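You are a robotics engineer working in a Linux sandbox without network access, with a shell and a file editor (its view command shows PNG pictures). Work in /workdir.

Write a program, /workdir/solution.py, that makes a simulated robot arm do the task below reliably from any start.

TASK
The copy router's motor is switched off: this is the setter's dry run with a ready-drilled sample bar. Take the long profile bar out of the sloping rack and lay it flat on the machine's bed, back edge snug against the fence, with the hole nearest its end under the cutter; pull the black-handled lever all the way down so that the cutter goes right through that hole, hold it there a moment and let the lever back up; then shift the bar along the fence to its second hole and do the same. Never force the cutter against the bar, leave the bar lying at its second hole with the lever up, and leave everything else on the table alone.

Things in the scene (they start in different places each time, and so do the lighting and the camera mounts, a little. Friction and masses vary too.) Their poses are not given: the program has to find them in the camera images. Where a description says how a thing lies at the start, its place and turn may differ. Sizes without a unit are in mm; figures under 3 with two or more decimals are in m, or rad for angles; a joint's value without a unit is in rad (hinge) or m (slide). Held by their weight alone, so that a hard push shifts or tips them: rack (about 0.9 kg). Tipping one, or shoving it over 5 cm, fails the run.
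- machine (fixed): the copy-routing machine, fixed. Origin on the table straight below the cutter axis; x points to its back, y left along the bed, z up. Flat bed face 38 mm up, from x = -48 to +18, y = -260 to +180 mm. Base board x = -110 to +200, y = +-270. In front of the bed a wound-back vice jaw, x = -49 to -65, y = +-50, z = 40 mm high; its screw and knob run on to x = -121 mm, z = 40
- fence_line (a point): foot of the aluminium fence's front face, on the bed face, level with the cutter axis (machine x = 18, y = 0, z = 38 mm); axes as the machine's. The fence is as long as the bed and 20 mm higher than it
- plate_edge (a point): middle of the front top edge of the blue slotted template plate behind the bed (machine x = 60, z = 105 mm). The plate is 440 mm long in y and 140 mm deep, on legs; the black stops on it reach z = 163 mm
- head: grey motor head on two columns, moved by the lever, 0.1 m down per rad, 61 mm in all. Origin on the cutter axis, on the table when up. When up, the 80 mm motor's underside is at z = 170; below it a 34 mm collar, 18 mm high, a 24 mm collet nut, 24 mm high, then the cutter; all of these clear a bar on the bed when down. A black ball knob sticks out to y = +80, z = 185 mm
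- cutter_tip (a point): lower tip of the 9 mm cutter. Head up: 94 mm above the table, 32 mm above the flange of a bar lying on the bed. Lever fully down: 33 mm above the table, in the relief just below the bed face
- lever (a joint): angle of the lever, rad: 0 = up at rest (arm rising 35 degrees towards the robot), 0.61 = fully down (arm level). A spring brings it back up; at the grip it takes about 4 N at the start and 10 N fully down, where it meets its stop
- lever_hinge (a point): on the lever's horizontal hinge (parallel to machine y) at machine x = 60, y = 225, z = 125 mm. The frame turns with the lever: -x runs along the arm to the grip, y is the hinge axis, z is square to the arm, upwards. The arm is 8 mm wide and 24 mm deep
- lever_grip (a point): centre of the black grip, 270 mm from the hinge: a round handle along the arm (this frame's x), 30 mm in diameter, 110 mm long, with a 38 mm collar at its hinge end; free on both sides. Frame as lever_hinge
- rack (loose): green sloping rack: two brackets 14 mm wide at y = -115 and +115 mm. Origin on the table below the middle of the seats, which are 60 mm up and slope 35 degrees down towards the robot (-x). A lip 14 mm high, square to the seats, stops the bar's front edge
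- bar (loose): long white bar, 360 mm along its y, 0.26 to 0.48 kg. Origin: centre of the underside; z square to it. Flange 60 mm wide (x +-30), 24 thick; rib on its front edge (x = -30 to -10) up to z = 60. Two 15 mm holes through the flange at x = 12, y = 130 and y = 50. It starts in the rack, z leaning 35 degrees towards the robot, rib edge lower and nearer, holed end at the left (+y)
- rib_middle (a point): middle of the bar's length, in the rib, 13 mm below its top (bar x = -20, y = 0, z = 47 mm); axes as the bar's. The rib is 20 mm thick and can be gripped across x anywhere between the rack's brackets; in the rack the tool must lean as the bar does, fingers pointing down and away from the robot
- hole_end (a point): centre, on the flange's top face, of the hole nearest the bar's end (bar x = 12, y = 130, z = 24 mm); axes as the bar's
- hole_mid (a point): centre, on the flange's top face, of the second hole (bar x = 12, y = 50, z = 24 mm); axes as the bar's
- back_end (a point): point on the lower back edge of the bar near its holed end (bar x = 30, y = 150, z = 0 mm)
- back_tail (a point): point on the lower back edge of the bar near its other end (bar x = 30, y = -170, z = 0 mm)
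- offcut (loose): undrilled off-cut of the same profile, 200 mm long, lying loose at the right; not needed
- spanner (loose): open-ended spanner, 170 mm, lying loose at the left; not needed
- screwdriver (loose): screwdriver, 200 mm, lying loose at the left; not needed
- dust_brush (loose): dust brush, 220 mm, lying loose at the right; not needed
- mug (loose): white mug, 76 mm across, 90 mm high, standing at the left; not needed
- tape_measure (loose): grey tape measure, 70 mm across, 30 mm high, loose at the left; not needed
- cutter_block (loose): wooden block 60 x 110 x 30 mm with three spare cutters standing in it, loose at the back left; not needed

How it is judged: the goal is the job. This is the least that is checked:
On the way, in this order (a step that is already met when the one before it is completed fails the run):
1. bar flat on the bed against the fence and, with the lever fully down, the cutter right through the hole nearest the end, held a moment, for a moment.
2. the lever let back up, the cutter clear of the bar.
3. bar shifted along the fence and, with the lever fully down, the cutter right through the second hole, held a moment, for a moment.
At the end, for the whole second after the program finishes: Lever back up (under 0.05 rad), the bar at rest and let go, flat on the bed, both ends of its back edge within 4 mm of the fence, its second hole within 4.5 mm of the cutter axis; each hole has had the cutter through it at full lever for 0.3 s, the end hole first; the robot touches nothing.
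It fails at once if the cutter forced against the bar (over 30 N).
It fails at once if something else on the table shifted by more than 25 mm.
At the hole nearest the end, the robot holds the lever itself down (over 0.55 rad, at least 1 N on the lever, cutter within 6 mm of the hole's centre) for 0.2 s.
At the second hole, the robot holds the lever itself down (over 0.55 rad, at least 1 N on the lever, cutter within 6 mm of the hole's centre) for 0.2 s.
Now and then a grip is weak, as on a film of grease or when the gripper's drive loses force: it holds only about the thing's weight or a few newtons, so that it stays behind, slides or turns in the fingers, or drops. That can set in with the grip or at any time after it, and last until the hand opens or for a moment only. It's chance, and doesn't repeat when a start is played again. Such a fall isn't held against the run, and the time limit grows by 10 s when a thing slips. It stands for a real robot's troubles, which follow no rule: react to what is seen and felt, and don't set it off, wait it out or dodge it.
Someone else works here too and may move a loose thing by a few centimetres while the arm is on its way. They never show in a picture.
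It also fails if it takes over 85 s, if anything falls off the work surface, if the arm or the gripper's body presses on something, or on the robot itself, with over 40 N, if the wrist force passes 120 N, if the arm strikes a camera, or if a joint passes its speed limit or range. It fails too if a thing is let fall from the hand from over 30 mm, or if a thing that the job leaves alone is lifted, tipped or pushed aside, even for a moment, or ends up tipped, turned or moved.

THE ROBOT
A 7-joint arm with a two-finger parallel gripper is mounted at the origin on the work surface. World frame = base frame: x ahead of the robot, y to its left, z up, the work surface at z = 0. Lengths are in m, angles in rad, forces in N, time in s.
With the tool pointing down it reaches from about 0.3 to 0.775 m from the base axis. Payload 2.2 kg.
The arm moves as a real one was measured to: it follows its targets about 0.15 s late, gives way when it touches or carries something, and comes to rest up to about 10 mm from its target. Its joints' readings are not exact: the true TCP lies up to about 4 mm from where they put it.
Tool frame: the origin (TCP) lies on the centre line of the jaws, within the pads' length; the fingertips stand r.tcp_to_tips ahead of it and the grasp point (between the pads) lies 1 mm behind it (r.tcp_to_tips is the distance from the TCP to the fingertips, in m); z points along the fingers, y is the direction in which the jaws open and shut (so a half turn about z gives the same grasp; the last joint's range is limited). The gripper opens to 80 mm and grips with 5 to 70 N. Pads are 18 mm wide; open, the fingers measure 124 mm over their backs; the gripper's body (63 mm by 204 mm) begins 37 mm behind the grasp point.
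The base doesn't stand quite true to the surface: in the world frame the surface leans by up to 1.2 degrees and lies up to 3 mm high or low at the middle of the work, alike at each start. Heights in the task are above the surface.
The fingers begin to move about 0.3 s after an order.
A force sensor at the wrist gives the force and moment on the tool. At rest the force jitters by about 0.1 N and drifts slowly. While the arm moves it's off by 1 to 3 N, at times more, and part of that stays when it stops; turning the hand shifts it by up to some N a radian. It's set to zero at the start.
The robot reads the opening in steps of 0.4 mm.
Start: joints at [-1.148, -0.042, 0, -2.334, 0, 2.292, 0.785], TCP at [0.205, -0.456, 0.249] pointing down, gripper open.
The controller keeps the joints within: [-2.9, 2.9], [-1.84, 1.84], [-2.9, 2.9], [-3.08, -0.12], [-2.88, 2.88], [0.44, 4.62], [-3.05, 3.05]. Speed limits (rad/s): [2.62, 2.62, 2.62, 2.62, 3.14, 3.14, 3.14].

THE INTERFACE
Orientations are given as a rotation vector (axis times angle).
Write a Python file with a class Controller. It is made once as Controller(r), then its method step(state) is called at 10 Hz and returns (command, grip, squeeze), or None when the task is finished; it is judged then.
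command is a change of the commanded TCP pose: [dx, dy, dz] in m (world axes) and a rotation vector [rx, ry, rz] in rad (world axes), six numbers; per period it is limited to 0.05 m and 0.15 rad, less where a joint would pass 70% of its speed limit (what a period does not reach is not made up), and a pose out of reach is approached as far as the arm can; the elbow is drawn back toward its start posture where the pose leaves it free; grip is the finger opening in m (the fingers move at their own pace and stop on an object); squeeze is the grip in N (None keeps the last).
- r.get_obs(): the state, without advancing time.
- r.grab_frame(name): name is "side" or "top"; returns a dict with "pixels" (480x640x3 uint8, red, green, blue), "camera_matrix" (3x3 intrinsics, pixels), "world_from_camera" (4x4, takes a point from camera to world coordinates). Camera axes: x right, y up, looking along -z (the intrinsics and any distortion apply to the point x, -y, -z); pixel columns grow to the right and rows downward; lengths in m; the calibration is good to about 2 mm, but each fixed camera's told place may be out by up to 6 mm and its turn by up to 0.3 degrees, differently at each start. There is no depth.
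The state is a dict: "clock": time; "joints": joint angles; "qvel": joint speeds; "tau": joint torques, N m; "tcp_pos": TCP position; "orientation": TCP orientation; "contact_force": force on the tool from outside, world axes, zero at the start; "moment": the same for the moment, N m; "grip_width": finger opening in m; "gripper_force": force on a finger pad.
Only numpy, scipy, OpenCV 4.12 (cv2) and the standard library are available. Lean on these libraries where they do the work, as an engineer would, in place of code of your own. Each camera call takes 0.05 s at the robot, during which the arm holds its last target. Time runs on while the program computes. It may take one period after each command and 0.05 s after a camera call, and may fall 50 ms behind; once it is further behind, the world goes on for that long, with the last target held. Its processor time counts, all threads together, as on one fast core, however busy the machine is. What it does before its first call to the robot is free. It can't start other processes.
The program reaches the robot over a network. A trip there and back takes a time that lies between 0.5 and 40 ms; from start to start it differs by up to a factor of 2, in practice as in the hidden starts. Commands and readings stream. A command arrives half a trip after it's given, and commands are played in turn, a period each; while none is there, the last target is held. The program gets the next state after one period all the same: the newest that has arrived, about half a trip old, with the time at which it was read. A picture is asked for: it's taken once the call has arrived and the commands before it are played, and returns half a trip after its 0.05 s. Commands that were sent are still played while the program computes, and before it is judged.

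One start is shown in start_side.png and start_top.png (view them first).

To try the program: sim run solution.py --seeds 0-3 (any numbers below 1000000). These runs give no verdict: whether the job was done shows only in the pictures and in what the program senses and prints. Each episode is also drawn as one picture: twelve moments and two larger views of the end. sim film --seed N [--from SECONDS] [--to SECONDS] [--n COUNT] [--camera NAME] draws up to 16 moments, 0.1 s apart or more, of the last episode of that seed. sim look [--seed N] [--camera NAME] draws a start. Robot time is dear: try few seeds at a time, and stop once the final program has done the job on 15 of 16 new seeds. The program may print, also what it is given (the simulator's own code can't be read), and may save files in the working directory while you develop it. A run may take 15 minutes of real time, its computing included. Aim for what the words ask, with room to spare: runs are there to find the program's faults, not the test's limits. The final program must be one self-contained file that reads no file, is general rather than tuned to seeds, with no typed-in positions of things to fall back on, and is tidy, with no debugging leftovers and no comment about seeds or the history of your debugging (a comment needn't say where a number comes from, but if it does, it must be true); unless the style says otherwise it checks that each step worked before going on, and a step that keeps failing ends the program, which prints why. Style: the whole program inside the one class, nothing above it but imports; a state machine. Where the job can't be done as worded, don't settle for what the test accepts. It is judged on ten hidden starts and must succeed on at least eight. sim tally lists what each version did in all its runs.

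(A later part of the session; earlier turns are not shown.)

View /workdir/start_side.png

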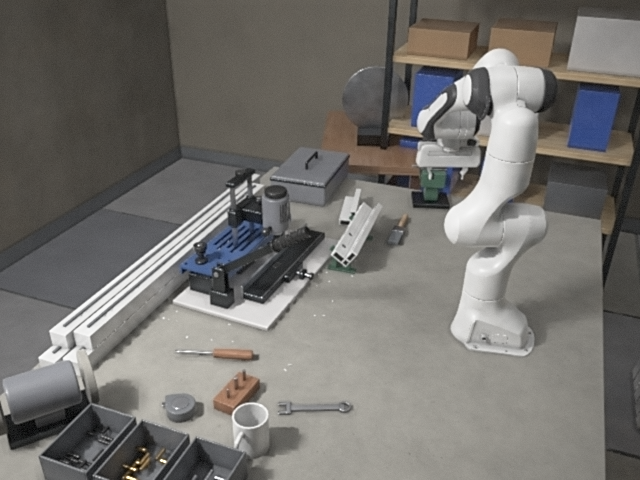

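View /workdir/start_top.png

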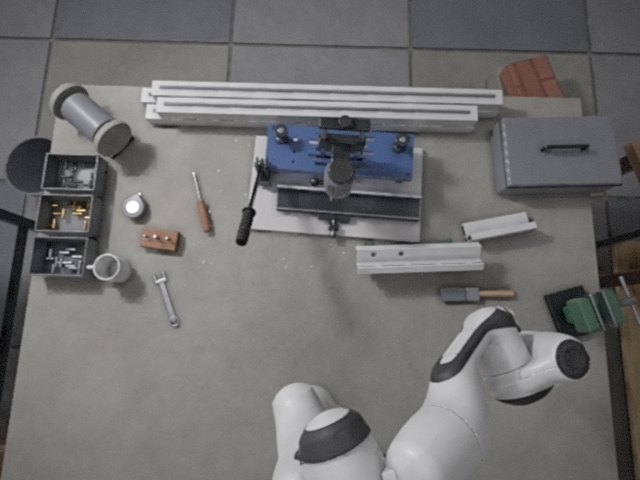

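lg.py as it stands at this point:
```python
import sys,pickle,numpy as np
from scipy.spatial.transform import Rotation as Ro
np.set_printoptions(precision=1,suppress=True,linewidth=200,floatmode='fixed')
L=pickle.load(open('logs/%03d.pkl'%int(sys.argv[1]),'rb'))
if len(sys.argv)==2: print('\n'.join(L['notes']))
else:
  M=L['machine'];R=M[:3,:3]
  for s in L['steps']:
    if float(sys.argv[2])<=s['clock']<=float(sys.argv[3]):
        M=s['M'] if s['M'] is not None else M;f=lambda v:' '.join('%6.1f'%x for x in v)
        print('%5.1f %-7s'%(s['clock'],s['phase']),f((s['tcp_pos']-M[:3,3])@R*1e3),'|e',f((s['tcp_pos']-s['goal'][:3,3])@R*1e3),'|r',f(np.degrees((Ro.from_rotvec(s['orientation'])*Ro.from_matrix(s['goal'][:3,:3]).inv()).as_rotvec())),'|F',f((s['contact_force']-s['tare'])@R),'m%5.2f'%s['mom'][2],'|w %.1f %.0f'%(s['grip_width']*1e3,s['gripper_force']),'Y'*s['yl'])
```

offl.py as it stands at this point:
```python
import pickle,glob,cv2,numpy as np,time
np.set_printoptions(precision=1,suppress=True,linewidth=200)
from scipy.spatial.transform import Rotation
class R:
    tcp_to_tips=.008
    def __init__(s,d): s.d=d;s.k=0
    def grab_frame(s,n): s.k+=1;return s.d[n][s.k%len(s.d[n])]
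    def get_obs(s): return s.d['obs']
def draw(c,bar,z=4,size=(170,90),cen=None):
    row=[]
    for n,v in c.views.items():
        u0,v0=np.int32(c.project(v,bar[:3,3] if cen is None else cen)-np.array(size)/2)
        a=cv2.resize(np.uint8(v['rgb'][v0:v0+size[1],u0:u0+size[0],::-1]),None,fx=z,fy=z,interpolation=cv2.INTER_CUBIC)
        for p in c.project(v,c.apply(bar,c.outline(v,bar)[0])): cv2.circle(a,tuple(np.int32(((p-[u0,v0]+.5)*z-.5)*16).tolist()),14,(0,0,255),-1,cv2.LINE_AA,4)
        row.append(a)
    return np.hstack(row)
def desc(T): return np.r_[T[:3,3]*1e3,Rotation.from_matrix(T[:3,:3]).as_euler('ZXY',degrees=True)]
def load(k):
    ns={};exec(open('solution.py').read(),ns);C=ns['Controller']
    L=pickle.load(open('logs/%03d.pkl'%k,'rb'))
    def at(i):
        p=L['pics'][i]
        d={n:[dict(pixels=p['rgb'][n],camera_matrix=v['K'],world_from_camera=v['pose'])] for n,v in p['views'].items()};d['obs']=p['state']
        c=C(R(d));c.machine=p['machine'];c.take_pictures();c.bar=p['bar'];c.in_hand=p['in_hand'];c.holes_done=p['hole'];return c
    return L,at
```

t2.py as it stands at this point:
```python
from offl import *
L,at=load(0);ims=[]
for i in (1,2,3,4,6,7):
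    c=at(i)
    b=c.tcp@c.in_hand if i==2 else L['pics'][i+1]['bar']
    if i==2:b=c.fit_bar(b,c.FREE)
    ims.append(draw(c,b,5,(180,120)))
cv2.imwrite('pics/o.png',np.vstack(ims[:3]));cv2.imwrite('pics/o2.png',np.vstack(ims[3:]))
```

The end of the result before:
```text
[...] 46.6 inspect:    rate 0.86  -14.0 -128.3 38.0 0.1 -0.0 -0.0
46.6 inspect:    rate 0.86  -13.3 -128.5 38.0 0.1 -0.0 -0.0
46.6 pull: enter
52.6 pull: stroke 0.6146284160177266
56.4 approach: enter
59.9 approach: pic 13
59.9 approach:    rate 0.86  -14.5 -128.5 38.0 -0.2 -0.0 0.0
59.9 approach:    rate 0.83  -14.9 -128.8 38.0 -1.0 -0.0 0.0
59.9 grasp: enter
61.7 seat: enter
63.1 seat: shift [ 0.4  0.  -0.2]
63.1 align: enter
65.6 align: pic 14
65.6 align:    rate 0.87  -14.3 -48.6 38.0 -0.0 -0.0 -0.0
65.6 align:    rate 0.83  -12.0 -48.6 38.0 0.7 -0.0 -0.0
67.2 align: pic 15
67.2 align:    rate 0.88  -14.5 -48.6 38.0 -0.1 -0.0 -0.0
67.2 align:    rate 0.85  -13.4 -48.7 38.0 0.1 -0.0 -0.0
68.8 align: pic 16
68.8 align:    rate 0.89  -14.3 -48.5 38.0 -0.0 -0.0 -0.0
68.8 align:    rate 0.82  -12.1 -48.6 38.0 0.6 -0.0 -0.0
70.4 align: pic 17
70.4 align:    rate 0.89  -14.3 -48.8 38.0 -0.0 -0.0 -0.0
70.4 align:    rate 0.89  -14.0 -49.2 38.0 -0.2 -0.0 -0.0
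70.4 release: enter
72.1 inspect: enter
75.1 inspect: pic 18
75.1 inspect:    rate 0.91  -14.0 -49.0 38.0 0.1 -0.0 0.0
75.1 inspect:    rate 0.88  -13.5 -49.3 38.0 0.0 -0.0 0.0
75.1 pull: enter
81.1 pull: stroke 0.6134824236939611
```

```bash
cd /workdir; python3 lg.py 3 4 19; python3 lg.py 3 63 67.3;  cat > t2.py <<'E'
from offl import *
import sys
ims=[]
for k,i in eval(sys.argv[1]):
    L,at=load(k);c=at(i)
    b=L['pics'][i+1]['bar'] if i+1<len(L['pics']) else c.bar
    ims.append(draw(c,b,5,(180,90)))
cv2.imwrite('pics/o.png',np.vstack(ims))
E
python3 t2.py "((3,3),(3,8),(2,3),(2,5),(2,7))"
```

View /workdir/pics/o.png

```text
  4.1 grasp   -256.4 -103.4   79.6 |e   -1.7   -1.7    2.2 |r    0.0   -0.1   -0.0 |F    0.2    0.3    0.5 m-0.02 |w 60.1 0 
  4.2 grasp   -255.5 -103.3   79.2 |e   -1.6   -1.7    3.0 |r   -0.0   -0.2   -0.1 |F    0.3    0.4   -0.1 m-0.02 |w 60.1 0 
  4.3 grasp   -254.8 -102.8   78.5 |e   -1.8   -1.1    3.6 |r   -0.1   -0.2   -0.1 |F    0.7    0.1    0.4 m 0.04 |w 60.1 0 
  4.4 grasp   -254.1 -102.2   77.6 |e   -1.9   -0.5    3.9 |r   -0.1   -0.1   -0.1 |F   -0.0   -0.1    0.4 m 0.01 |w 60.1 0 
  4.5 grasp   -253.4 -101.7   76.5 |e   -2.2   -0.1    4.0 |r   -0.1   -0.1   -0.0 |F   -0.3    0.2    1.2 m-0.05 |w 60.1 0 
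  4.6 grasp   -250.9 -101.8   73.0 |e   -1.0   -0.2    2.4 |r   -0.1   -0.1   -0.0 |F   -2.9    0.5    4.6 m 0.02 |w 60.1 3 
  4.7 grasp   -250.9 -101.8   72.9 |e    1.1   -0.2   -0.7 |r   -0.2   -0.2   -0.0 |F   -3.1    0.9    4.7 m-0.02 |w 60.1 3 
  4.8 grasp   -250.9 -101.8   72.9 |e    4.5   -0.2   -5.4 |r   -0.2   -0.2   -0.0 |F   -3.4    0.8    4.5 m-0.04 |w 60.1 3 
  4.9 grasp   -250.9 -101.9   72.9 |e    6.5   -0.2   -8.4 |r   -0.2   -0.2   -0.0 |F   -2.9    1.0    4.4 m-0.00 |w 60.1 3 
  5.0 grasp   -250.9 -101.9   72.9 |e    7.2   -0.3   -9.4 |r   -0.2   -0.2   -0.0 |F   -3.2    1.3    4.6 m-0.01 |w 60.1 3 
  5.1 grasp   -251.0 -102.0   73.0 |e    7.2   -0.4   -9.4 |r   -0.2   -0.2   -0.0 |F   -2.3    1.3    3.6 m 0.05 |w 60.1 2 
  5.2 grasp   -251.2 -102.1   73.2 |e    7.0   -0.5   -9.1 |r   -0.3   -0.2   -0.0 |F   -0.9    1.2    2.0 m 0.03 |w 60.1 1 
  5.3 grasp   -251.5 -102.2   73.5 |e    6.7   -0.5   -8.8 |r   -0.3   -0.2   -0.1 |F    0.3    0.5   -0.0 m 0.01 |w 60.1 0 
  5.4 grasp   -252.2 -103.0   74.3 |e    5.9   -1.3   -8.0 |r   -0.5   -0.2   -0.1 |F    0.2    0.1    0.2 m-0.00 |w 60.1 0 
  5.5 grasp   -253.7 -103.8   75.8 |e    4.4   -2.1   -6.6 |r   -0.6   -0.1   -0.0 |F    0.5   -0.1   -0.5 m 0.04 |w 53.7 0 Y
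  5.6 grasp   -255.4 -104.1   77.9 |e    2.8   -2.4   -4.4 |r   -0.7   -0.0   -0.0 |F    0.2    0.0   -0.0 m 0.01 |w 44.2 0 Y
  5.7 grasp   -256.9 -103.7   80.3 |e    1.3   -2.1   -2.0 |r   -0.7    0.1   -0.0 |F   -0.1    0.2    0.4 m-0.03 |w 34.4 0 Y
  5.8 grasp   -258.2 -103.1   82.3 |e   -0.0   -1.5   -0.1 |r   -0.7    0.1   -0.1 |F    0.0    0.2   -0.1 m-0.01 |w 24.2 0 Y
  5.9 grasp   -258.5 -102.9   83.8 |e   -0.4   -1.3    1.5 |r   -0.8    0.0   -0.1 |F    1.7   -0.6   -2.7 m-0.19 |w 19.7 59 Y
  6.0 carry   -259.0 -102.8   83.6 |e    0.0   -0.0   -2.4 |r    0.0   -0.0   -0.0 |F    3.0   -0.3   -2.3 m-0.09 |w 19.7 59 
  6.1 carry   -259.0 -102.8   83.6 |e    0.1   -0.0   -9.9 |r    0.0    0.0   -0.0 |F    3.1   -0.5   -2.4 m-0.06 |w 19.7 59 
  6.2 carry   -259.0 -102.9   83.7 |e    0.1   -0.0  -20.4 |r    0.0    0.0   -0.0 |F    3.0    0.2   -3.2 m-0.04 |w 19.7 59 
  6.3 carry   -259.4 -102.7   84.9 |e   -0.8    0.2  -25.8 |r    0.1   -0.1    0.1 |F   -0.1    0.6   -4.8 m-0.09 |w 19.7 59 
  6.4 carry   -259.7 -102.9   90.0 |e   -2.8    0.4  -27.5 |r    0.1   -1.4    0.3 |F    0.2    0.8   -5.6 m-0.06 |w 19.7 59 
  6.5 carry   -258.9 -104.1   99.1 |e   -5.0   -0.2  -24.9 |r   -0.0   -4.2    0.3 |F    0.0   -0.2   -4.1 m 0.01 |w 19.7 59 
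  6.6 carry   -258.0 -104.8  108.9 |e   -8.0   -0.0  -20.9 |r   -0.0   -7.3    0.4 |F   -0.0    0.2   -2.8 m-0.04 |w 19.7 59 
  6.7 carry   -256.0 -104.4  117.8 |e  -10.4    1.3  -16.5 |r    0.2   -9.2    0.7 |F    0.3    1.0   -4.4 m-0.14 |w 19.7 59 
  6.8 carry   -254.0 -103.1  125.3 |e  -13.4    3.7  -12.8 |r    0.5  -10.1    1.0 |F    0.5    0.4   -5.0 m 0.02 |w 19.7 59 
  6.9 carry   -250.7 -102.5  131.8 |e  -16.4    5.6   -9.9 |r    0.4  -10.7    1.2 |F    0.2   -0.3   -5.2 m 0.06 |w 19.7 59 
  7.0 carry   -245.6 -103.6  137.0 |e  -20.5    6.3   -7.7 |r   -0.4  -11.6    1.2 |F    1.7   -0.5   -5.3 m 0.09 |w 19.7 59 
  7.1 carry   -239.8 -103.3  142.4 |e  -26.2    8.8   -3.3 |r   -0.8  -11.0    1.2 |F    1.5    0.2   -4.1 m 0.06 |w 19.7 59 
  7.2 carry   -233.3 -102.4  149.1 |e  -37.6   12.9    3.5 |r   -0.8   -8.9    1.2 |F   -0.3   -0.1   -4.1 m 0.04 |w 19.7 59 
  7.3 carry   -224.8 -103.3  154.5 |e  -51.7   16.0    9.6 |r   -0.9   -6.9    1.1 |F   -0.7   -0.0   -3.8 m 0.00 |w 19.7 59 
  7.4 carry   -212.5 -105.9  156.7 |e  -62.9   17.3   12.7 |r   -1.0   -5.7    0.8 |F   -1.1   -0.1   -4.5 m-0.01 |w 19.7 59 
  7.5 carry   -194.5 -109.5  156.3 |e  -66.7   17.2   13.7 |r   -1.0   -4.9    0.6 |F    0.5    0.2   -3.1 m 0.06 |w 19.7 59 
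  7.6 carry   -172.0 -113.4  154.7 |e  -62.6   15.9   13.8 |r   -1.0   -4.2    0.4 |F   -0.1    0.3   -4.1 m 0.01 |w 19.7 59 
  7.7 carry   -148.5 -117.1  151.9 |e  -53.4   13.9   13.0 |r   -0.9   -3.5    0.3 |F    0.0   -0.8   -4.5 m-0.00 |w 19.7 59 
  7.8 carry   -127.4 -120.4  148.2 |e  -41.8   11.2   11.5 |r   -0.7   -2.7    0.2 |F    0.1   -1.7   -3.6 m-0.00 |w 19.7 59 
  7.9 carry   -110.4 -123.3  144.2 |e  -30.5    8.5   13.1 |r   -0.5   -2.0    0.2 |F    0.8   -0.7   -2.4 m 0.03 |w 19.7 59 
  8.0 carry    -98.1 -125.4  140.4 |e  -22.2    6.3   19.1 |r   -0.3   -1.4    0.1 |F    0.3   -0.3   -3.8 m-0.00 |w 19.7 59 
  8.1 carry    -90.3 -126.7  136.0 |e  -17.4    5.0   25.0 |r   -0.2   -1.1    0.1 |F    1.3    0.2   -3.3 m 0.05 |w 19.7 59 
  8.2 carry    -86.2 -127.2  129.0 |e  -15.0    4.5   25.6 |r   -0.1   -0.8    0.1 |F    0.3   -0.8   -3.7 m 0.00 |w 19.7 59 
  8.3 carry    -84.7 -126.8  119.3 |e  -14.4    4.9   20.4 |r    0.2   -0.2    0.1 |F   -0.3    0.6   -3.0 m-0.01 |w 19.7 59 
  8.4 carry    -83.8 -126.4  109.5 |e  -13.8    5.3   12.0 |r    0.5    0.3    0.2 |F   -0.6   -1.1   -3.6 m-0.03 |w 19.7 59 
  8.5 seat     -82.7 -126.5  102.4 |e  -12.7    5.2    6.9 |r    0.7    0.7    0.3 |F    0.4   -0.1   -5.2 m 0.03 |w 19.7 59 
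  8.6 seat     -80.9 -127.4   99.3 |e  -10.9    4.3    5.9 |r    0.8    0.8    0.3 |F    0.4    0.1   -4.6 m 0.04 |w 19.7 59 
  8.7 seat     -78.4 -128.7   98.9 |e   -8.4    3.0    7.5 |r    0.6    0.7    0.3 |F    0.3    0.4   -4.0 m 0.03 |w 19.7 59 
  8.8 seat     -75.9 -129.7   98.5 |e   -5.9    2.0    9.1 |r    0.5    0.6    0.3 |F    0.2    0.2   -3.9 m 0.03 |w 19.7 59 
  8.9 seat     -73.6 -130.4   96.6 |e   -3.6    1.3    9.1 |r    0.4    0.5    0.2 |F    0.7   -0.1   -4.2 m 0.04 |w 19.7 59 
  9.0 seat     -71.8 -130.9   93.2 |e   -1.8    0.7    7.7 |r    0.2    0.4    0.2 |F    1.1   -0.2   -3.9 m 0.07 |w 19.7 59 
  9.1 seat     -70.4 -131.4   89.3 |e   -0.4    0.3    5.8 |r    0.1    0.3    0.1 |F    0.6    0.3   -4.1 m 0.04 |w 19.7 59 
  9.2 seat     -69.5 -131.7   85.8 |e    0.5    0.0    4.3 |r   -0.0    0.2    0.1 |F    0.4   -0.2   -4.0 m 0.03 |w 19.7 59 
  9.3 seat     -69.0 -131.8   83.1 |e    1.0   -0.2    3.6 |r   -0.1    0.2    0.0 |F   -0.2   -0.2   -3.7 m-0.01 |w 19.7 59 
  9.4 seat     -68.4 -132.0   82.8 |e    1.6   -0.3    5.4 |r   -0.2    0.1    0.0 |F   -1.2    0.0   -0.1 m 0.02 |w 19.7 59 
  9.5 seat     -68.4 -132.0   82.8 |e    1.6   -0.3    7.3 |r   -0.2    0.1    0.0 |F   -0.9    0.1   -0.6 m 0.02 |w 19.7 59 
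  9.6 seat     -68.4 -132.0   82.7 |e    1.6   -0.3    7.2 |r   -0.2    0.1    0.0 |F   -1.5    0.1    1.9 m 0.01 |w 19.7 59 Y
  9.7 seat     -68.4 -132.0   82.7 |e    1.6   -0.3    7.2 |r   -0.2    0.1    0.0 |F   -1.7    0.4    3.4 m 0.02 |w 19.7 59 Y
  9.8 seat     -68.4 -132.0   82.7 |e   -0.9   -0.3    7.2 |r   -0.2    0.1    0.0 |F   -1.8    0.4    4.1 m 0.01 |w 19.7 59 Y
  9.9 seat     -68.4 -132.0   82.6 |e   -3.4   -0.3    7.2 |r   -0.2    0.1    0.1 |F   -1.8    0.0    4.2 m-0.00 |w 19.7 59 Y
 10.0 seat     -68.3 -131.9   82.6 |e   -5.8   -0.2    7.2 |r   -0.2    0.1    0.1 |F   -2.1   -0.5    3.6 m 0.03 |w 19.7 59 Y
 10.1 seat     -68.0 -131.9   82.7 |e   -8.0   -0.2    7.2 |r   -0.3    0.1    0.1 |F   -2.1   -0.5    3.6 m 0.05 |w 19.7 59 Y
 10.2 seat     -66.5 -131.6   82.7 |e   -9.0    0.1    7.2 |r   -0.4    0.0    0.2 |F   -2.1   -0.2    3.6 m 0.06 |w 19.7 59 Y
 10.3 seat     -63.8 -131.2   82.7 |e   -8.8    0.5    7.3 |r   -0.4   -0.1    0.2 |F   -2.1   -1.1    4.4 m 0.07 |w 19.7 59 Y
 10.4 seat     -60.4 -131.0   82.8 |e   -7.9    0.7    7.4 |r   -0.5   -0.3    0.2 |F   -2.2    0.7    4.2 m 0.07 |w 19.7 59 Y
 10.5 seat     -56.9 -131.1   82.9 |e   -6.9    0.6    7.4 |r   -0.6   -0.4    0.1 |F   -3.3    0.1    5.2 m-0.01 |w 19.7 59 Y
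 10.6 seat     -53.3 -131.3   83.0 |e   -5.8    0.3    7.5 |r   -0.6   -0.6    0.1 |F   -2.3    0.2    4.6 m 0.05 |w 19.7 59 Y
 10.7 seat     -50.0 -131.7   83.0 |e   -5.0    0.0    7.5 |r   -0.7   -0.8    0.0 |F   -2.1    0.3    5.0 m 0.05 |w 19.7 59 Y
 10.8 seat     -47.1 -132.0   83.1 |e   -4.6   -0.4    7.6 |r   -0.8   -1.0   -0.0 |F   -2.6    0.8    4.6 m 0.04 |w 19.7 59 Y
 10.9 seat     -44.4 -132.4   83.1 |e   -4.4   -0.7    7.6 |r   -0.9   -1.1   -0.1 |F   -1.9    0.2    4.2 m 0.05 |w 19.7 59 Y
 11.0 seat     -42.1 -132.4   82.2 |e   -4.6   -0.8    6.7 |r   -0.9   -1.2   -0.1 |F   -1.0    0.3    3.0 m 0.07 |w 19.7 59 Y
 11.1 seat     -39.8 -132.8   82.2 |e   -4.8   -1.2    6.7 |r   -1.0   -1.3   -0.1 |F   -2.1    0.3    3.6 m 0.05 |w 19.7 59 Y
 11.2 seat     -37.9 -132.9   82.2 |e   -5.4   -1.2    6.7 |r   -1.1   -1.3   -0.1 |F   -1.9    0.7    4.3 m 0.07 |w 19.7 59 Y
 11.3 seat     -36.2 -132.9   82.2 |e   -6.2   -1.2    6.7 |r   -1.1   -1.3    0.0 |F   -3.4   -0.1    4.6 m 0.17 |w 19.7 59 Y
 11.4 seat     -35.5 -132.9   82.2 |e   -8.0   -1.2    6.8 |r   -1.0   -1.1    0.2 |F   -4.6   -0.2    4.5 m 0.12 |w 19.7 59 Y
 11.5 seat     -35.2 -132.9   82.2 |e  -10.2   -1.2    6.7 |r   -0.9   -0.9    0.3 |F   -6.7   -0.4    5.1 m 0.05 |w 19.7 59 Y
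 11.6 seat     -34.9 -132.9   82.2 |e   -9.9   -1.2    6.7 |r   -0.9   -0.6    0.3 |F   -8.5   -0.3    4.9 m 0.02 |w 19.7 59 Y
 11.7 seat     -34.5 -132.8   82.2 |e   -9.5   -1.2    6.7 |r   -0.8   -0.2    0.3 |F  -10.2    0.1    5.3 m-0.00 |w 19.7 59 Y
 11.8 seat     -34.2 -132.8   82.1 |e   -9.2   -1.1    6.7 |r   -0.8    0.1    0.3 |F  -10.7   -0.3    5.5 m-0.02 |w 19.7 59 Y
 11.9 align    -31.8 -132.8   85.6 |e   -9.1   -1.2    6.7 |r   -0.8    0.2    0.3 |F  -10.3   -0.3    5.1 m-0.00 |w 19.7 59 Y
 12.0 align    -31.8 -132.8   85.6 |e   -9.1   -1.5    6.7 |r   -0.8    0.3    0.3 |F  -10.1   -0.6    4.9 m 0.01 |w 19.7 59 Y
 12.1 align    -31.8 -132.8   85.6 |e   -9.1   -1.6    6.6 |r   -0.8    0.3    0.3 |F  -10.1   -0.7    5.0 m 0.00 |w 19.7 59 Y
 12.2 align    -31.8 -132.8   85.6 |e   -9.1   -1.6    6.7 |r   -0.8    0.3    0.3 |F  -10.2   -0.9    5.1 m 0.00 |w 19.7 59 Y
 12.3 align    -31.8 -132.8   85.6 |e   -9.1   -1.6    6.6 |r   -0.8    0.3    0.3 |F  -10.1   -0.9    4.8 m-0.01 |w 19.7 59 Y
 12.4 align    -31.8 -132.8   85.6 |e   -9.1   -1.6    6.7 |r   -0.8    0.3    0.3 |F  -10.0   -0.9    4.8 m 0.00 |w 19.7 59 Y
 12.5 align    -31.8 -132.8   85.6 |e   -9.1   -1.6    6.6 |r   -0.8    0.3    0.3 |F   -9.7   -1.1    4.8 m 0.01 |w 19.7 59 Y
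 12.6 align    -31.8 -132.8   85.6 |e   -9.1   -1.6    6.6 |r   -0.8    0.3    0.3 |F  -10.1   -1.1    4.4 m-0.01 |w 19.7 59 Y
 12.7 align    -31.8 -132.8   85.6 |e   -9.1   -1.6    6.6 |r   -0.8    0.3    0.3 |F   -9.9   -1.2    4.7 m-0.01 |w 19.7 59 Y
 12.8 align    -31.8 -132.7   85.5 |e   -9.1   -1.6    6.6 |r   -0.8    0.3    0.3 |F   -9.6   -1.6    5.1 m-0.01 |w 19.7 59 Y
 12.9 align    -31.8 -132.7   85.5 |e   -9.2   -1.6    6.6 |r   -0.8    0.3    0.3 |F   -8.9   -2.1    4.3 m-0.00 |w 19.7 59 Y
 13.0 align    -31.8 -132.7   85.6 |e   -9.2   -1.6    6.6 |r   -0.8    0.3    0.3 |F   -7.8   -2.3    3.3 m-0.00 |w 19.7 59 Y
 13.1 align    -31.8 -132.7   85.6 |e   -9.2   -1.5    6.6 |r   -0.8    0.3    0.3 |F   -6.9   -2.8    2.7 m 0.00 |w 19.7 59 Y
 13.2 align    -31.8 -132.7   85.6 |e   -9.2   -1.5    6.6 |r   -0.8    0.3    0.3 |F   -6.5   -3.3    2.2 m-0.02 |w 19.7 59 Y
 13.3 align    -31.9 -132.7   85.6 |e   -9.2   -1.5    6.6 |r   -0.8    0.3    0.3 |F   -6.0   -3.6    2.0 m 0.00 |w 19.7 59 Y
 13.4 align    -31.9 -132.6   85.6 |e   -9.2   -1.6    6.6 |r   -0.8    0.3    0.3 |F   -6.1   -3.5    1.7 m 0.02 |w 19.7 59 Y
 13.6 align    -31.8 -131.6   85.6 |e   -9.2   -1.0    6.6 |r   -0.7    0.3    0.3 |F   -5.8   -3.3    1.4 m-0.01 |w 19.7 59 Y
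 13.7 align    -31.8 -131.3   85.5 |e   -9.2   -0.9    6.6 |r   -0.7    0.3    0.3 |F   -6.1   -3.4    2.0 m-0.01 |w 19.7 59 Y
 13.8 align    -31.8 -131.0   85.6 |e   -9.2   -0.6    6.6 |r   -0.7    0.3    0.3 |F   -6.0   -3.4    2.4 m-0.01 |w 19.7 59 Y
 13.9 align    -31.8 -130.6   85.5 |e   -9.2   -0.2    6.6 |r   -0.7    0.3    0.3 |F   -5.9   -3.4    1.8 m-0.01 |w 19.7 59 Y
 14.0 align    -31.8 -130.3   85.5 |e   -9.2    0.1    6.6 |r   -0.7    0.3    0.3 |F   -5.9   -3.4    2.1 m-0.01 |w 19.7 59 Y
 14.1 align    -31.8 -130.2   85.5 |e   -9.2    0.4    6.6 |r   -0.6    0.4    0.3 |F   -6.1   -3.1    1.9 m 0.00 |w 19.7 59 Y
 14.3 align    -31.8 -130.2   85.5 |e   -9.2    1.3    6.6 |r   -0.6    0.4    0.3 |F   -5.7   -3.6    1.9 m 0.00 |w 19.7 59 Y
 14.4 align    -31.8 -130.2   85.5 |e   -9.2    1.5    6.6 |r   -0.6    0.4    0.3 |F   -5.9   -3.0    1.7 m-0.01 |w 19.7 59 Y
 14.6 align    -31.8 -130.3   85.5 |e   -9.2    1.5    6.6 |r   -0.7    0.4    0.3 |F   -5.6   -3.1    1.8 m-0.00 |w 19.7 59 Y
 14.7 align    -31.8 -130.3   85.5 |e   -9.2    1.5    6.6 |r   -0.7    0.4    0.3 |F   -5.5   -3.0    1.9 m-0.01 |w 19.7 59 Y
 14.8 align    -31.8 -130.3   85.5 |e   -9.2    1.5    6.6 |r   -0.7    0.4    0.3 |F   -5.5   -2.8    1.7 m-0.01 |w 19.7 59 Y
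 14.8 align    -31.8 -130.3   85.5 |e   -9.2    1.5    6.6 |r   -0.7    0.4    0.3 |F   -5.7   -2.7    1.9 m-0.03 |w 19.7 59 Y
 14.9 align    -31.8 -130.3   85.5 |e   -9.2    1.5    6.6 |r   -0.7    0.4    0.3 |F   -5.4   -2.7    1.9 m-0.01 |w 19.7 59 Y
 15.1 align    -31.8 -130.3   85.5 |e   -9.2    1.5    6.6 |r   -0.7    0.4    0.3 |F   -5.4   -3.0    1.9 m-0.01 |w 19.7 59 Y
 15.2 align    -31.8 -130.3   85.5 |e   -9.2    1.5    6.6 |r   -0.7    0.4    0.3 |F   -5.1   -2.3    1.9 m-0.01 |w 19.7 59 Y
 15.2 align    -31.8 -130.3   85.5 |e   -9.2    1.5    6.6 |r   -0.7    0.4    0.3 |F   -5.1   -2.0    1.9 m-0.01 |w 19.7 59 Y
 15.3 align    -31.9 -130.3   85.5 |e   -9.2    1.5    6.6 |r   -0.7    0.4    0.3 |F   -5.0   -2.1    1.6 m-0.02 |w 19.7 59 Y
 15.4 align    -31.9 -130.3   85.5 |e   -9.2    1.5    6.6 |r   -0.7    0.4    0.3 |F   -5.0   -1.8    1.7 m-0.03 |w 19.7 59 Y
 15.6 align    -31.9 -130.3   85.5 |e   -9.2    1.4    6.6 |r   -0.7    0.4    0.3 |F   -4.7   -1.7    1.5 m-0.01 |w 19.7 59 Y
 15.7 align    -31.9 -130.4   85.5 |e   -9.2    1.4    6.6 |r   -0.7    0.4    0.3 |F   -4.4   -1.5    1.5 m 0.00 |w 19.7 59 Y
 15.8 align    -31.9 -130.4   85.6 |e   -9.2    1.4    6.6 |r   -0.7    0.4    0.3 |F   -4.6   -1.4    1.4 m-0.02 |w 19.7 59 Y
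 16.0 align    -31.8 -130.4   85.5 |e   -9.2    1.5    6.6 |r   -0.7    0.4    0.3 |F   -5.0   -1.1    1.1 m-0.02 |w 19.7 59 Y
 16.1 align    -31.8 -130.4   85.6 |e   -9.2    1.5    6.6 |r   -0.7    0.4    0.3 |F   -4.8   -1.1    1.1 m-0.01 |w 19.7 59 Y
 16.2 align    -31.9 -130.4   85.6 |e   -9.2    1.5    6.6 |r   -0.7    0.4    0.3 |F   -4.8   -0.4    0.7 m-0.01 |w 19.7 59 Y
 16.3 align    -31.8 -130.4   85.6 |e   -9.2    1.4    6.7 |r   -0.7    0.3    0.3 |F   -4.7   -0.6    1.1 m-0.01 |w 19.7 59 Y
 16.4 align    -31.8 -130.4   85.6 |e   -9.2    1.5    6.6 |r   -0.7    0.4    0.3 |F   -4.9   -0.4    0.8 m-0.01 |w 19.7 59 Y
 16.5 align    -31.8 -130.5   85.6 |e   -9.2    1.4    6.7 |r   -0.7    0.3    0.3 |F   -4.8    0.0    0.6 m-0.00 |w 19.7 59 Y
 16.6 align    -31.8 -130.5   85.6 |e   -9.2    1.4    6.7 |r   -0.7    0.3    0.3 |F   -5.1    0.1    0.4 m-0.02 |w 19.7 59 Y
 16.7 align    -31.8 -130.5   85.6 |e   -9.2    1.4    6.7 |r   -0.7    0.3    0.3 |F   -4.8    0.3    0.4 m-0.01 |w 19.7 59 Y
 16.8 align    -31.8 -130.5   85.6 |e   -9.2    1.4    6.7 |r   -0.7    0.3    0.3 |F   -4.5    0.5    0.4 m 0.01 |w 19.7 59 Y
 16.9 align    -31.8 -130.5   85.6 |e   -9.2    1.4    6.7 |r   -0.7    0.3    0.3 |F   -4.7    0.6    0.3 m-0.01 |w 19.7 59 Y
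 17.0 align    -31.8 -130.5   85.6 |e   -9.2    1.4    6.7 |r   -0.7    0.3    0.3 |F   -4.6    0.7    0.3 m-0.00 |w 19.7 59 Y
 17.1 align    -31.8 -130.5   85.6 |e   -9.2    1.4    6.7 |r   -0.7    0.3    0.3 |F   -4.6    0.8   -0.0 m-0.00 |w 19.7 59 Y
 17.2 align    -31.8 -130.5   85.6 |e   -9.2    1.4    6.7 |r   -0.7    0.3    0.3 |F   -5.0    1.2    0.6 m-0.00 |w 19.7 59 Y
 17.3 align    -31.8 -130.6   85.6 |e   -9.2    1.3    6.7 |r   -0.7    0.3    0.3 |F   -5.7    1.6    1.3 m-0.01 |w 19.7 59 Y
 17.4 release  -31.8 -130.6   85.6 |e   -9.2    1.3    6.7 |r   -0.7    0.3    0.3 |F   -6.0    1.9    1.5 m-0.01 |w 19.7 59 Y
 17.6 release  -31.8 -130.6   85.6 |e   -9.2    1.3    6.7 |r   -0.7    0.3    0.3 |F   -6.3    2.3    1.7 m-0.02 |w 19.7 59 Y
 17.7 release  -31.8 -130.6   85.6 |e   -9.2    1.3    6.7 |r   -0.7    0.3    0.3 |F   -6.3    2.0    1.8 m-0.02 |w 19.7 59 Y
 17.8 release  -31.8 -130.6   85.6 |e   -9.2    1.3    6.7 |r   -0.7    0.3    0.3 |F   -5.9    2.4    1.7 m 0.01 |w 19.7 59 Y
 17.9 release  -31.8 -130.6   85.6 |e   -9.2    1.3    6.7 |r   -0.7    0.3    0.3 |F   -6.1    2.0    2.0 m-0.00 |w 19.7 59 Y
 18.0 release  -31.8 -130.6   85.6 |e   -9.2    1.3    6.7 |r   -0.7    0.3    0.3 |F   -6.1    2.1    2.0 m-0.01 |w 19.7 59 Y
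 18.1 release  -30.4 -130.8   86.8 |e   -7.7    1.1    7.8 |r   -0.7    0.2    0.3 |F    0.2    0.0   -0.2 m 0.02 |w 25.7 0 Y
 18.2 release  -29.4 -130.9   87.7 |e   -6.7    1.0    8.7 |r   -0.8    0.0    0.3 |F    0.5   -0.5    0.3 m 0.03 |w 35.5 0 Y
 18.3 release  -29.3 -130.7   87.7 |e   -0.0    0.6   -2.0 |r   -0.0    0.0   -0.0 |F    0.0    0.0    0.0 m 0.00 |w 45.4 0 
 18.4 release  -28.9 -130.6   88.0 |e    0.3    2.3   -7.9 |r   -0.0   -0.0    0.0 |F   -0.0    0.4   -0.0 m 0.00 |w 55.2 0 
 18.5 release  -28.1 -131.0   88.8 |e    1.1    4.7  -17.2 |r   -0.1   -0.1    0.0 |F   -0.2    0.3   -0.4 m-0.01 |w 59.3 0 
 18.6 release  -26.0 -132.4   91.0 |e    3.2    6.6  -26.7 |r   -0.2   -0.4   -0.0 |F    0.3    0.7   -0.7 m 0.03 |w 60.1 0 
 18.7 release  -22.4 -135.7   95.7 |e    6.8    6.0  -32.2 |r   -0.4   -1.0   -0.2 |F   -0.4    1.2   -0.5 m-0.02 |w 60.1 0 
 18.8 release  -19.5 -140.1  104.3 |e    9.6    3.3  -29.6 |r   -0.6   -1.5   -0.3 |F   -0.5    0.0   -1.3 m-0.03 |w 60.1 0 
 18.9 release  -18.6 -143.8  116.2 |e   10.5    0.1  -19.8 |r   -0.6   -1.8   -0.4 |F   -0.2    0.5    0.3 m-0.01 |w 60.1 0 
 19.0 inspect  -19.0 -146.2  126.9 |e   14.0   -2.3  -11.9 |r   -0.6   -1.9   -0.7 |F    0.0    0.0    0.0 m 0.00 |w 60.1 0 
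 63.1 align    -32.4 -220.4   84.1 |e  -12.9    1.6   -0.1 |r   -0.3    0.4    0.6 |F  -13.1    2.4    5.5 m-0.01 |w 19.7 60 Y
 63.2 align    -32.4 -220.5   84.2 |e  -12.8   -2.9   -0.1 |r   -0.3    0.5    0.6 |F  -12.3    2.6    5.1 m-0.01 |w 19.7 60 Y
 63.3 align    -32.4 -220.4   84.2 |e  -12.8  -10.3   -0.0 |r   -0.2    0.5    0.5 |F  -11.5    1.9    4.5 m 0.00 |w 19.7 60 Y
 63.4 align    -32.4 -220.3   84.2 |e  -12.8  -17.5   -0.0 |r   -0.2    0.6    0.6 |F  -11.4   -0.4    4.4 m 0.00 |w 19.7 60 Y
 63.5 align    -32.3 -220.0   84.1 |e  -12.8  -24.6   -0.1 |r   -0.3    0.6    0.6 |F  -11.9   -4.7    6.2 m-0.01 |w 19.7 60 Y
 63.6 align    -32.3 -219.2   84.1 |e  -12.8  -31.2   -0.2 |r   -0.3    0.7    0.6 |F  -11.6   -7.0    6.5 m-0.02 |w 19.7 60 Y
 63.7 align    -32.3 -214.0   84.2 |e  -12.7  -33.4   -0.1 |r   -0.0    0.8    0.6 |F  -10.3   -6.6    5.9 m-0.03 |w 19.7 60 Y
 63.8 align    -32.2 -205.6   84.2 |e  -12.7  -32.3   -0.0 |r    0.3    0.9    0.6 |F   -9.2   -5.4    4.1 m-0.00 |w 19.7 60 Y
 63.9 align    -32.2 -196.0   84.2 |e  -12.7  -30.1   -0.1 |r    0.4    0.9    0.6 |F   -7.8   -5.4    3.6 m 0.03 |w 19.7 60 Y
 64.0 align    -32.2 -186.3   84.1 |e  -12.7  -27.8   -0.1 |r    0.4    0.9    0.6 |F   -8.9   -4.1    2.9 m-0.10 |w 19.7 60 Y
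 64.1 align    -32.2 -176.9   84.1 |e  -12.7  -25.8   -0.2 |r    0.3    0.9    0.6 |F   -7.0   -4.8    2.8 m-0.06 |w 19.7 60 Y
 64.2 align    -32.2 -168.1   84.0 |e  -12.7  -21.4   -0.3 |r    0.3    0.9    0.6 |F   -4.3   -4.0    1.5 m 0.05 |w 19.7 60 Y
 64.3 align    -32.2 -159.8   83.9 |e  -12.7  -14.5   -0.3 |r    0.2    0.8    0.6 |F   -5.2   -3.1    1.2 m-0.04 |w 19.7 60 Y
 64.4 align    -32.2 -152.8   83.9 |e  -12.7   -7.5   -0.4 |r    0.1    0.8    0.6 |F   -5.2   -3.1    1.5 m-0.07 |w 19.7 60 Y
 64.5 align    -32.3 -148.7   83.8 |e  -12.7   -3.4   -0.4 |r    0.0    0.8    0.6 |F   -4.6   -2.6    0.9 m-0.05 |w 19.7 60 Y
 64.6 align    -32.3 -147.3   83.7 |e  -12.8   -2.1   -0.5 |r   -0.0    0.7    0.6 |F   -4.5   -2.8    1.2 m-0.03 |w 19.7 60 Y
 64.7 align    -32.3 -147.1   83.6 |e  -12.8   -1.9   -0.6 |r   -0.1    0.7    0.6 |F   -4.7   -3.2    1.3 m-0.01 |w 19.7 60 Y
 64.8 align    -32.3 -147.1   83.6 |e  -12.8   -1.8   -0.6 |r   -0.1    0.7    0.6 |F   -5.2   -3.5    1.6 m-0.01 |w 19.7 60 Y
 64.9 align    -32.3 -147.0   83.6 |e  -12.7   -1.7   -0.6 |r   -0.1    0.7    0.5 |F   -5.5   -3.8    2.1 m-0.02 |w 19.7 60 Y
 65.0 align    -32.3 -146.7   83.6 |e  -12.7   -1.5   -0.6 |r   -0.1    0.7    0.5 |F   -5.5   -3.6    2.0 m-0.00 |w 19.7 60 Y
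 65.1 align    -32.3 -146.3   83.6 |e  -12.7   -1.1   -0.6 |r   -0.0    0.7    0.5 |F   -6.1   -3.7    2.3 m-0.02 |w 19.7 60 Y
 65.2 align    -32.3 -145.9   83.7 |e  -12.7   -0.6   -0.6 |r   -0.0    0.7    0.5 |F   -5.8   -3.6    2.0 m-0.00 |w 19.7 60 Y
 65.3 align    -32.3 -145.5   83.6 |e  -12.7   -0.3   -0.6 |r   -0.0    0.7    0.5 |F   -5.7   -3.6    1.9 m 0.01 |w 19.7 60 Y
 65.4 align    -32.3 -145.3   83.7 |e  -12.7   -0.0   -0.6 |r   -0.0    0.7    0.5 |F   -5.9   -3.6    2.0 m-0.01 |w 19.7 60 Y
 65.5 align    -32.2 -145.1   83.7 |e  -12.7    0.4   -0.6 |r   -0.0    0.7    0.5 |F   -5.7   -3.5    2.1 m 0.00 |w 19.7 60 Y
 65.7 align    -32.3 -145.1   83.6 |e  -12.7    1.2   -0.6 |r   -0.0    0.7    0.5 |F   -6.0   -3.5    1.9 m-0.01 |w 19.7 60 Y
 65.8 align    -32.3 -145.1   83.6 |e  -12.7    1.4   -0.6 |r   -0.0    0.7    0.5 |F   -5.9   -3.7    2.1 m 0.00 |w 19.7 60 Y
 65.9 align    -32.3 -145.1   83.7 |e  -12.7    1.4   -0.6 |r   -0.0    0.7    0.5 |F   -6.0   -3.5    1.9 m 0.00 |w 19.7 60 Y
 66.0 align    -32.3 -145.1   83.7 |e  -12.7    1.4   -0.6 |r   -0.0    0.7    0.5 |F   -5.7   -3.5    2.1 m 0.01 |w 19.7 60 Y
 66.1 align    -32.2 -145.1   83.7 |e  -12.7    1.4   -0.6 |r   -0.0    0.7    0.5 |F   -6.1   -3.7    2.2 m-0.01 |w 19.7 60 Y
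 66.2 align    -32.2 -145.1   83.7 |e  -12.7    1.4   -0.5 |r   -0.0    0.7    0.5 |F   -6.1   -3.6    1.9 m 0.01 |w 19.7 60 Y
 66.3 align    -32.2 -145.1   83.7 |e  -12.7    1.5   -0.6 |r   -0.0    0.7    0.5 |F   -6.2   -3.7    2.1 m-0.01 |w 19.7 60 Y
 66.4 align    -32.2 -145.1   83.7 |e  -12.7    1.4   -0.6 |r   -0.0    0.7    0.5 |F   -6.0   -3.4    2.1 m 0.01 |w 19.7 60 Y
 66.5 align    -32.2 -145.1   83.7 |e  -12.7    1.4   -0.6 |r   -0.0    0.7    0.5 |F   -6.2   -3.5    2.0 m 0.00 |w 19.7 60 Y
 66.6 align    -32.2 -145.1   83.7 |e  -12.7    1.4   -0.6 |r   -0.0    0.7    0.5 |F   -6.1   -3.5    2.0 m 0.01 |w 19.7 60 Y
 66.7 align    -32.2 -145.1   83.7 |e  -12.7    1.4   -0.6 |r   -0.0    0.7    0.5 |F   -6.3   -3.5    1.9 m-0.01 |w 19.7 60 Y
 66.8 align    -32.2 -145.1   83.7 |e  -12.7    1.4   -0.6 |r   -0.0    0.7    0.5 |F   -6.0   -3.2    1.9 m 0.00 |w 19.7 60 Y
 66.9 align    -32.2 -145.1   83.7 |e  -12.7    1.4   -0.6 |r   -0.0    0.7    0.5 |F   -5.7   -2.9    1.7 m 0.01 |w 19.7 60 Y
 67.0 align    -32.3 -145.2   83.7 |e  -12.7    1.4   -0.6 |r   -0.0    0.7    0.5 |F   -5.6   -2.6    1.8 m 0.01 |w 19.7 60 Y
 67.1 align    -32.3 -145.2   83.7 |e  -12.7    1.3   -0.5 |r   -0.0    0.7    0.5 |F   -5.5   -2.5    1.7 m 0.01 |w 19.7 60 Y
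 67.3 align    -32.3 -145.2   83.7 |e  -12.7    1.3   -0.6 |r   -0.0    0.7    0.5 |F   -5.5   -2.2    2.0 m-0.00 |w 19.7 60 Y
```

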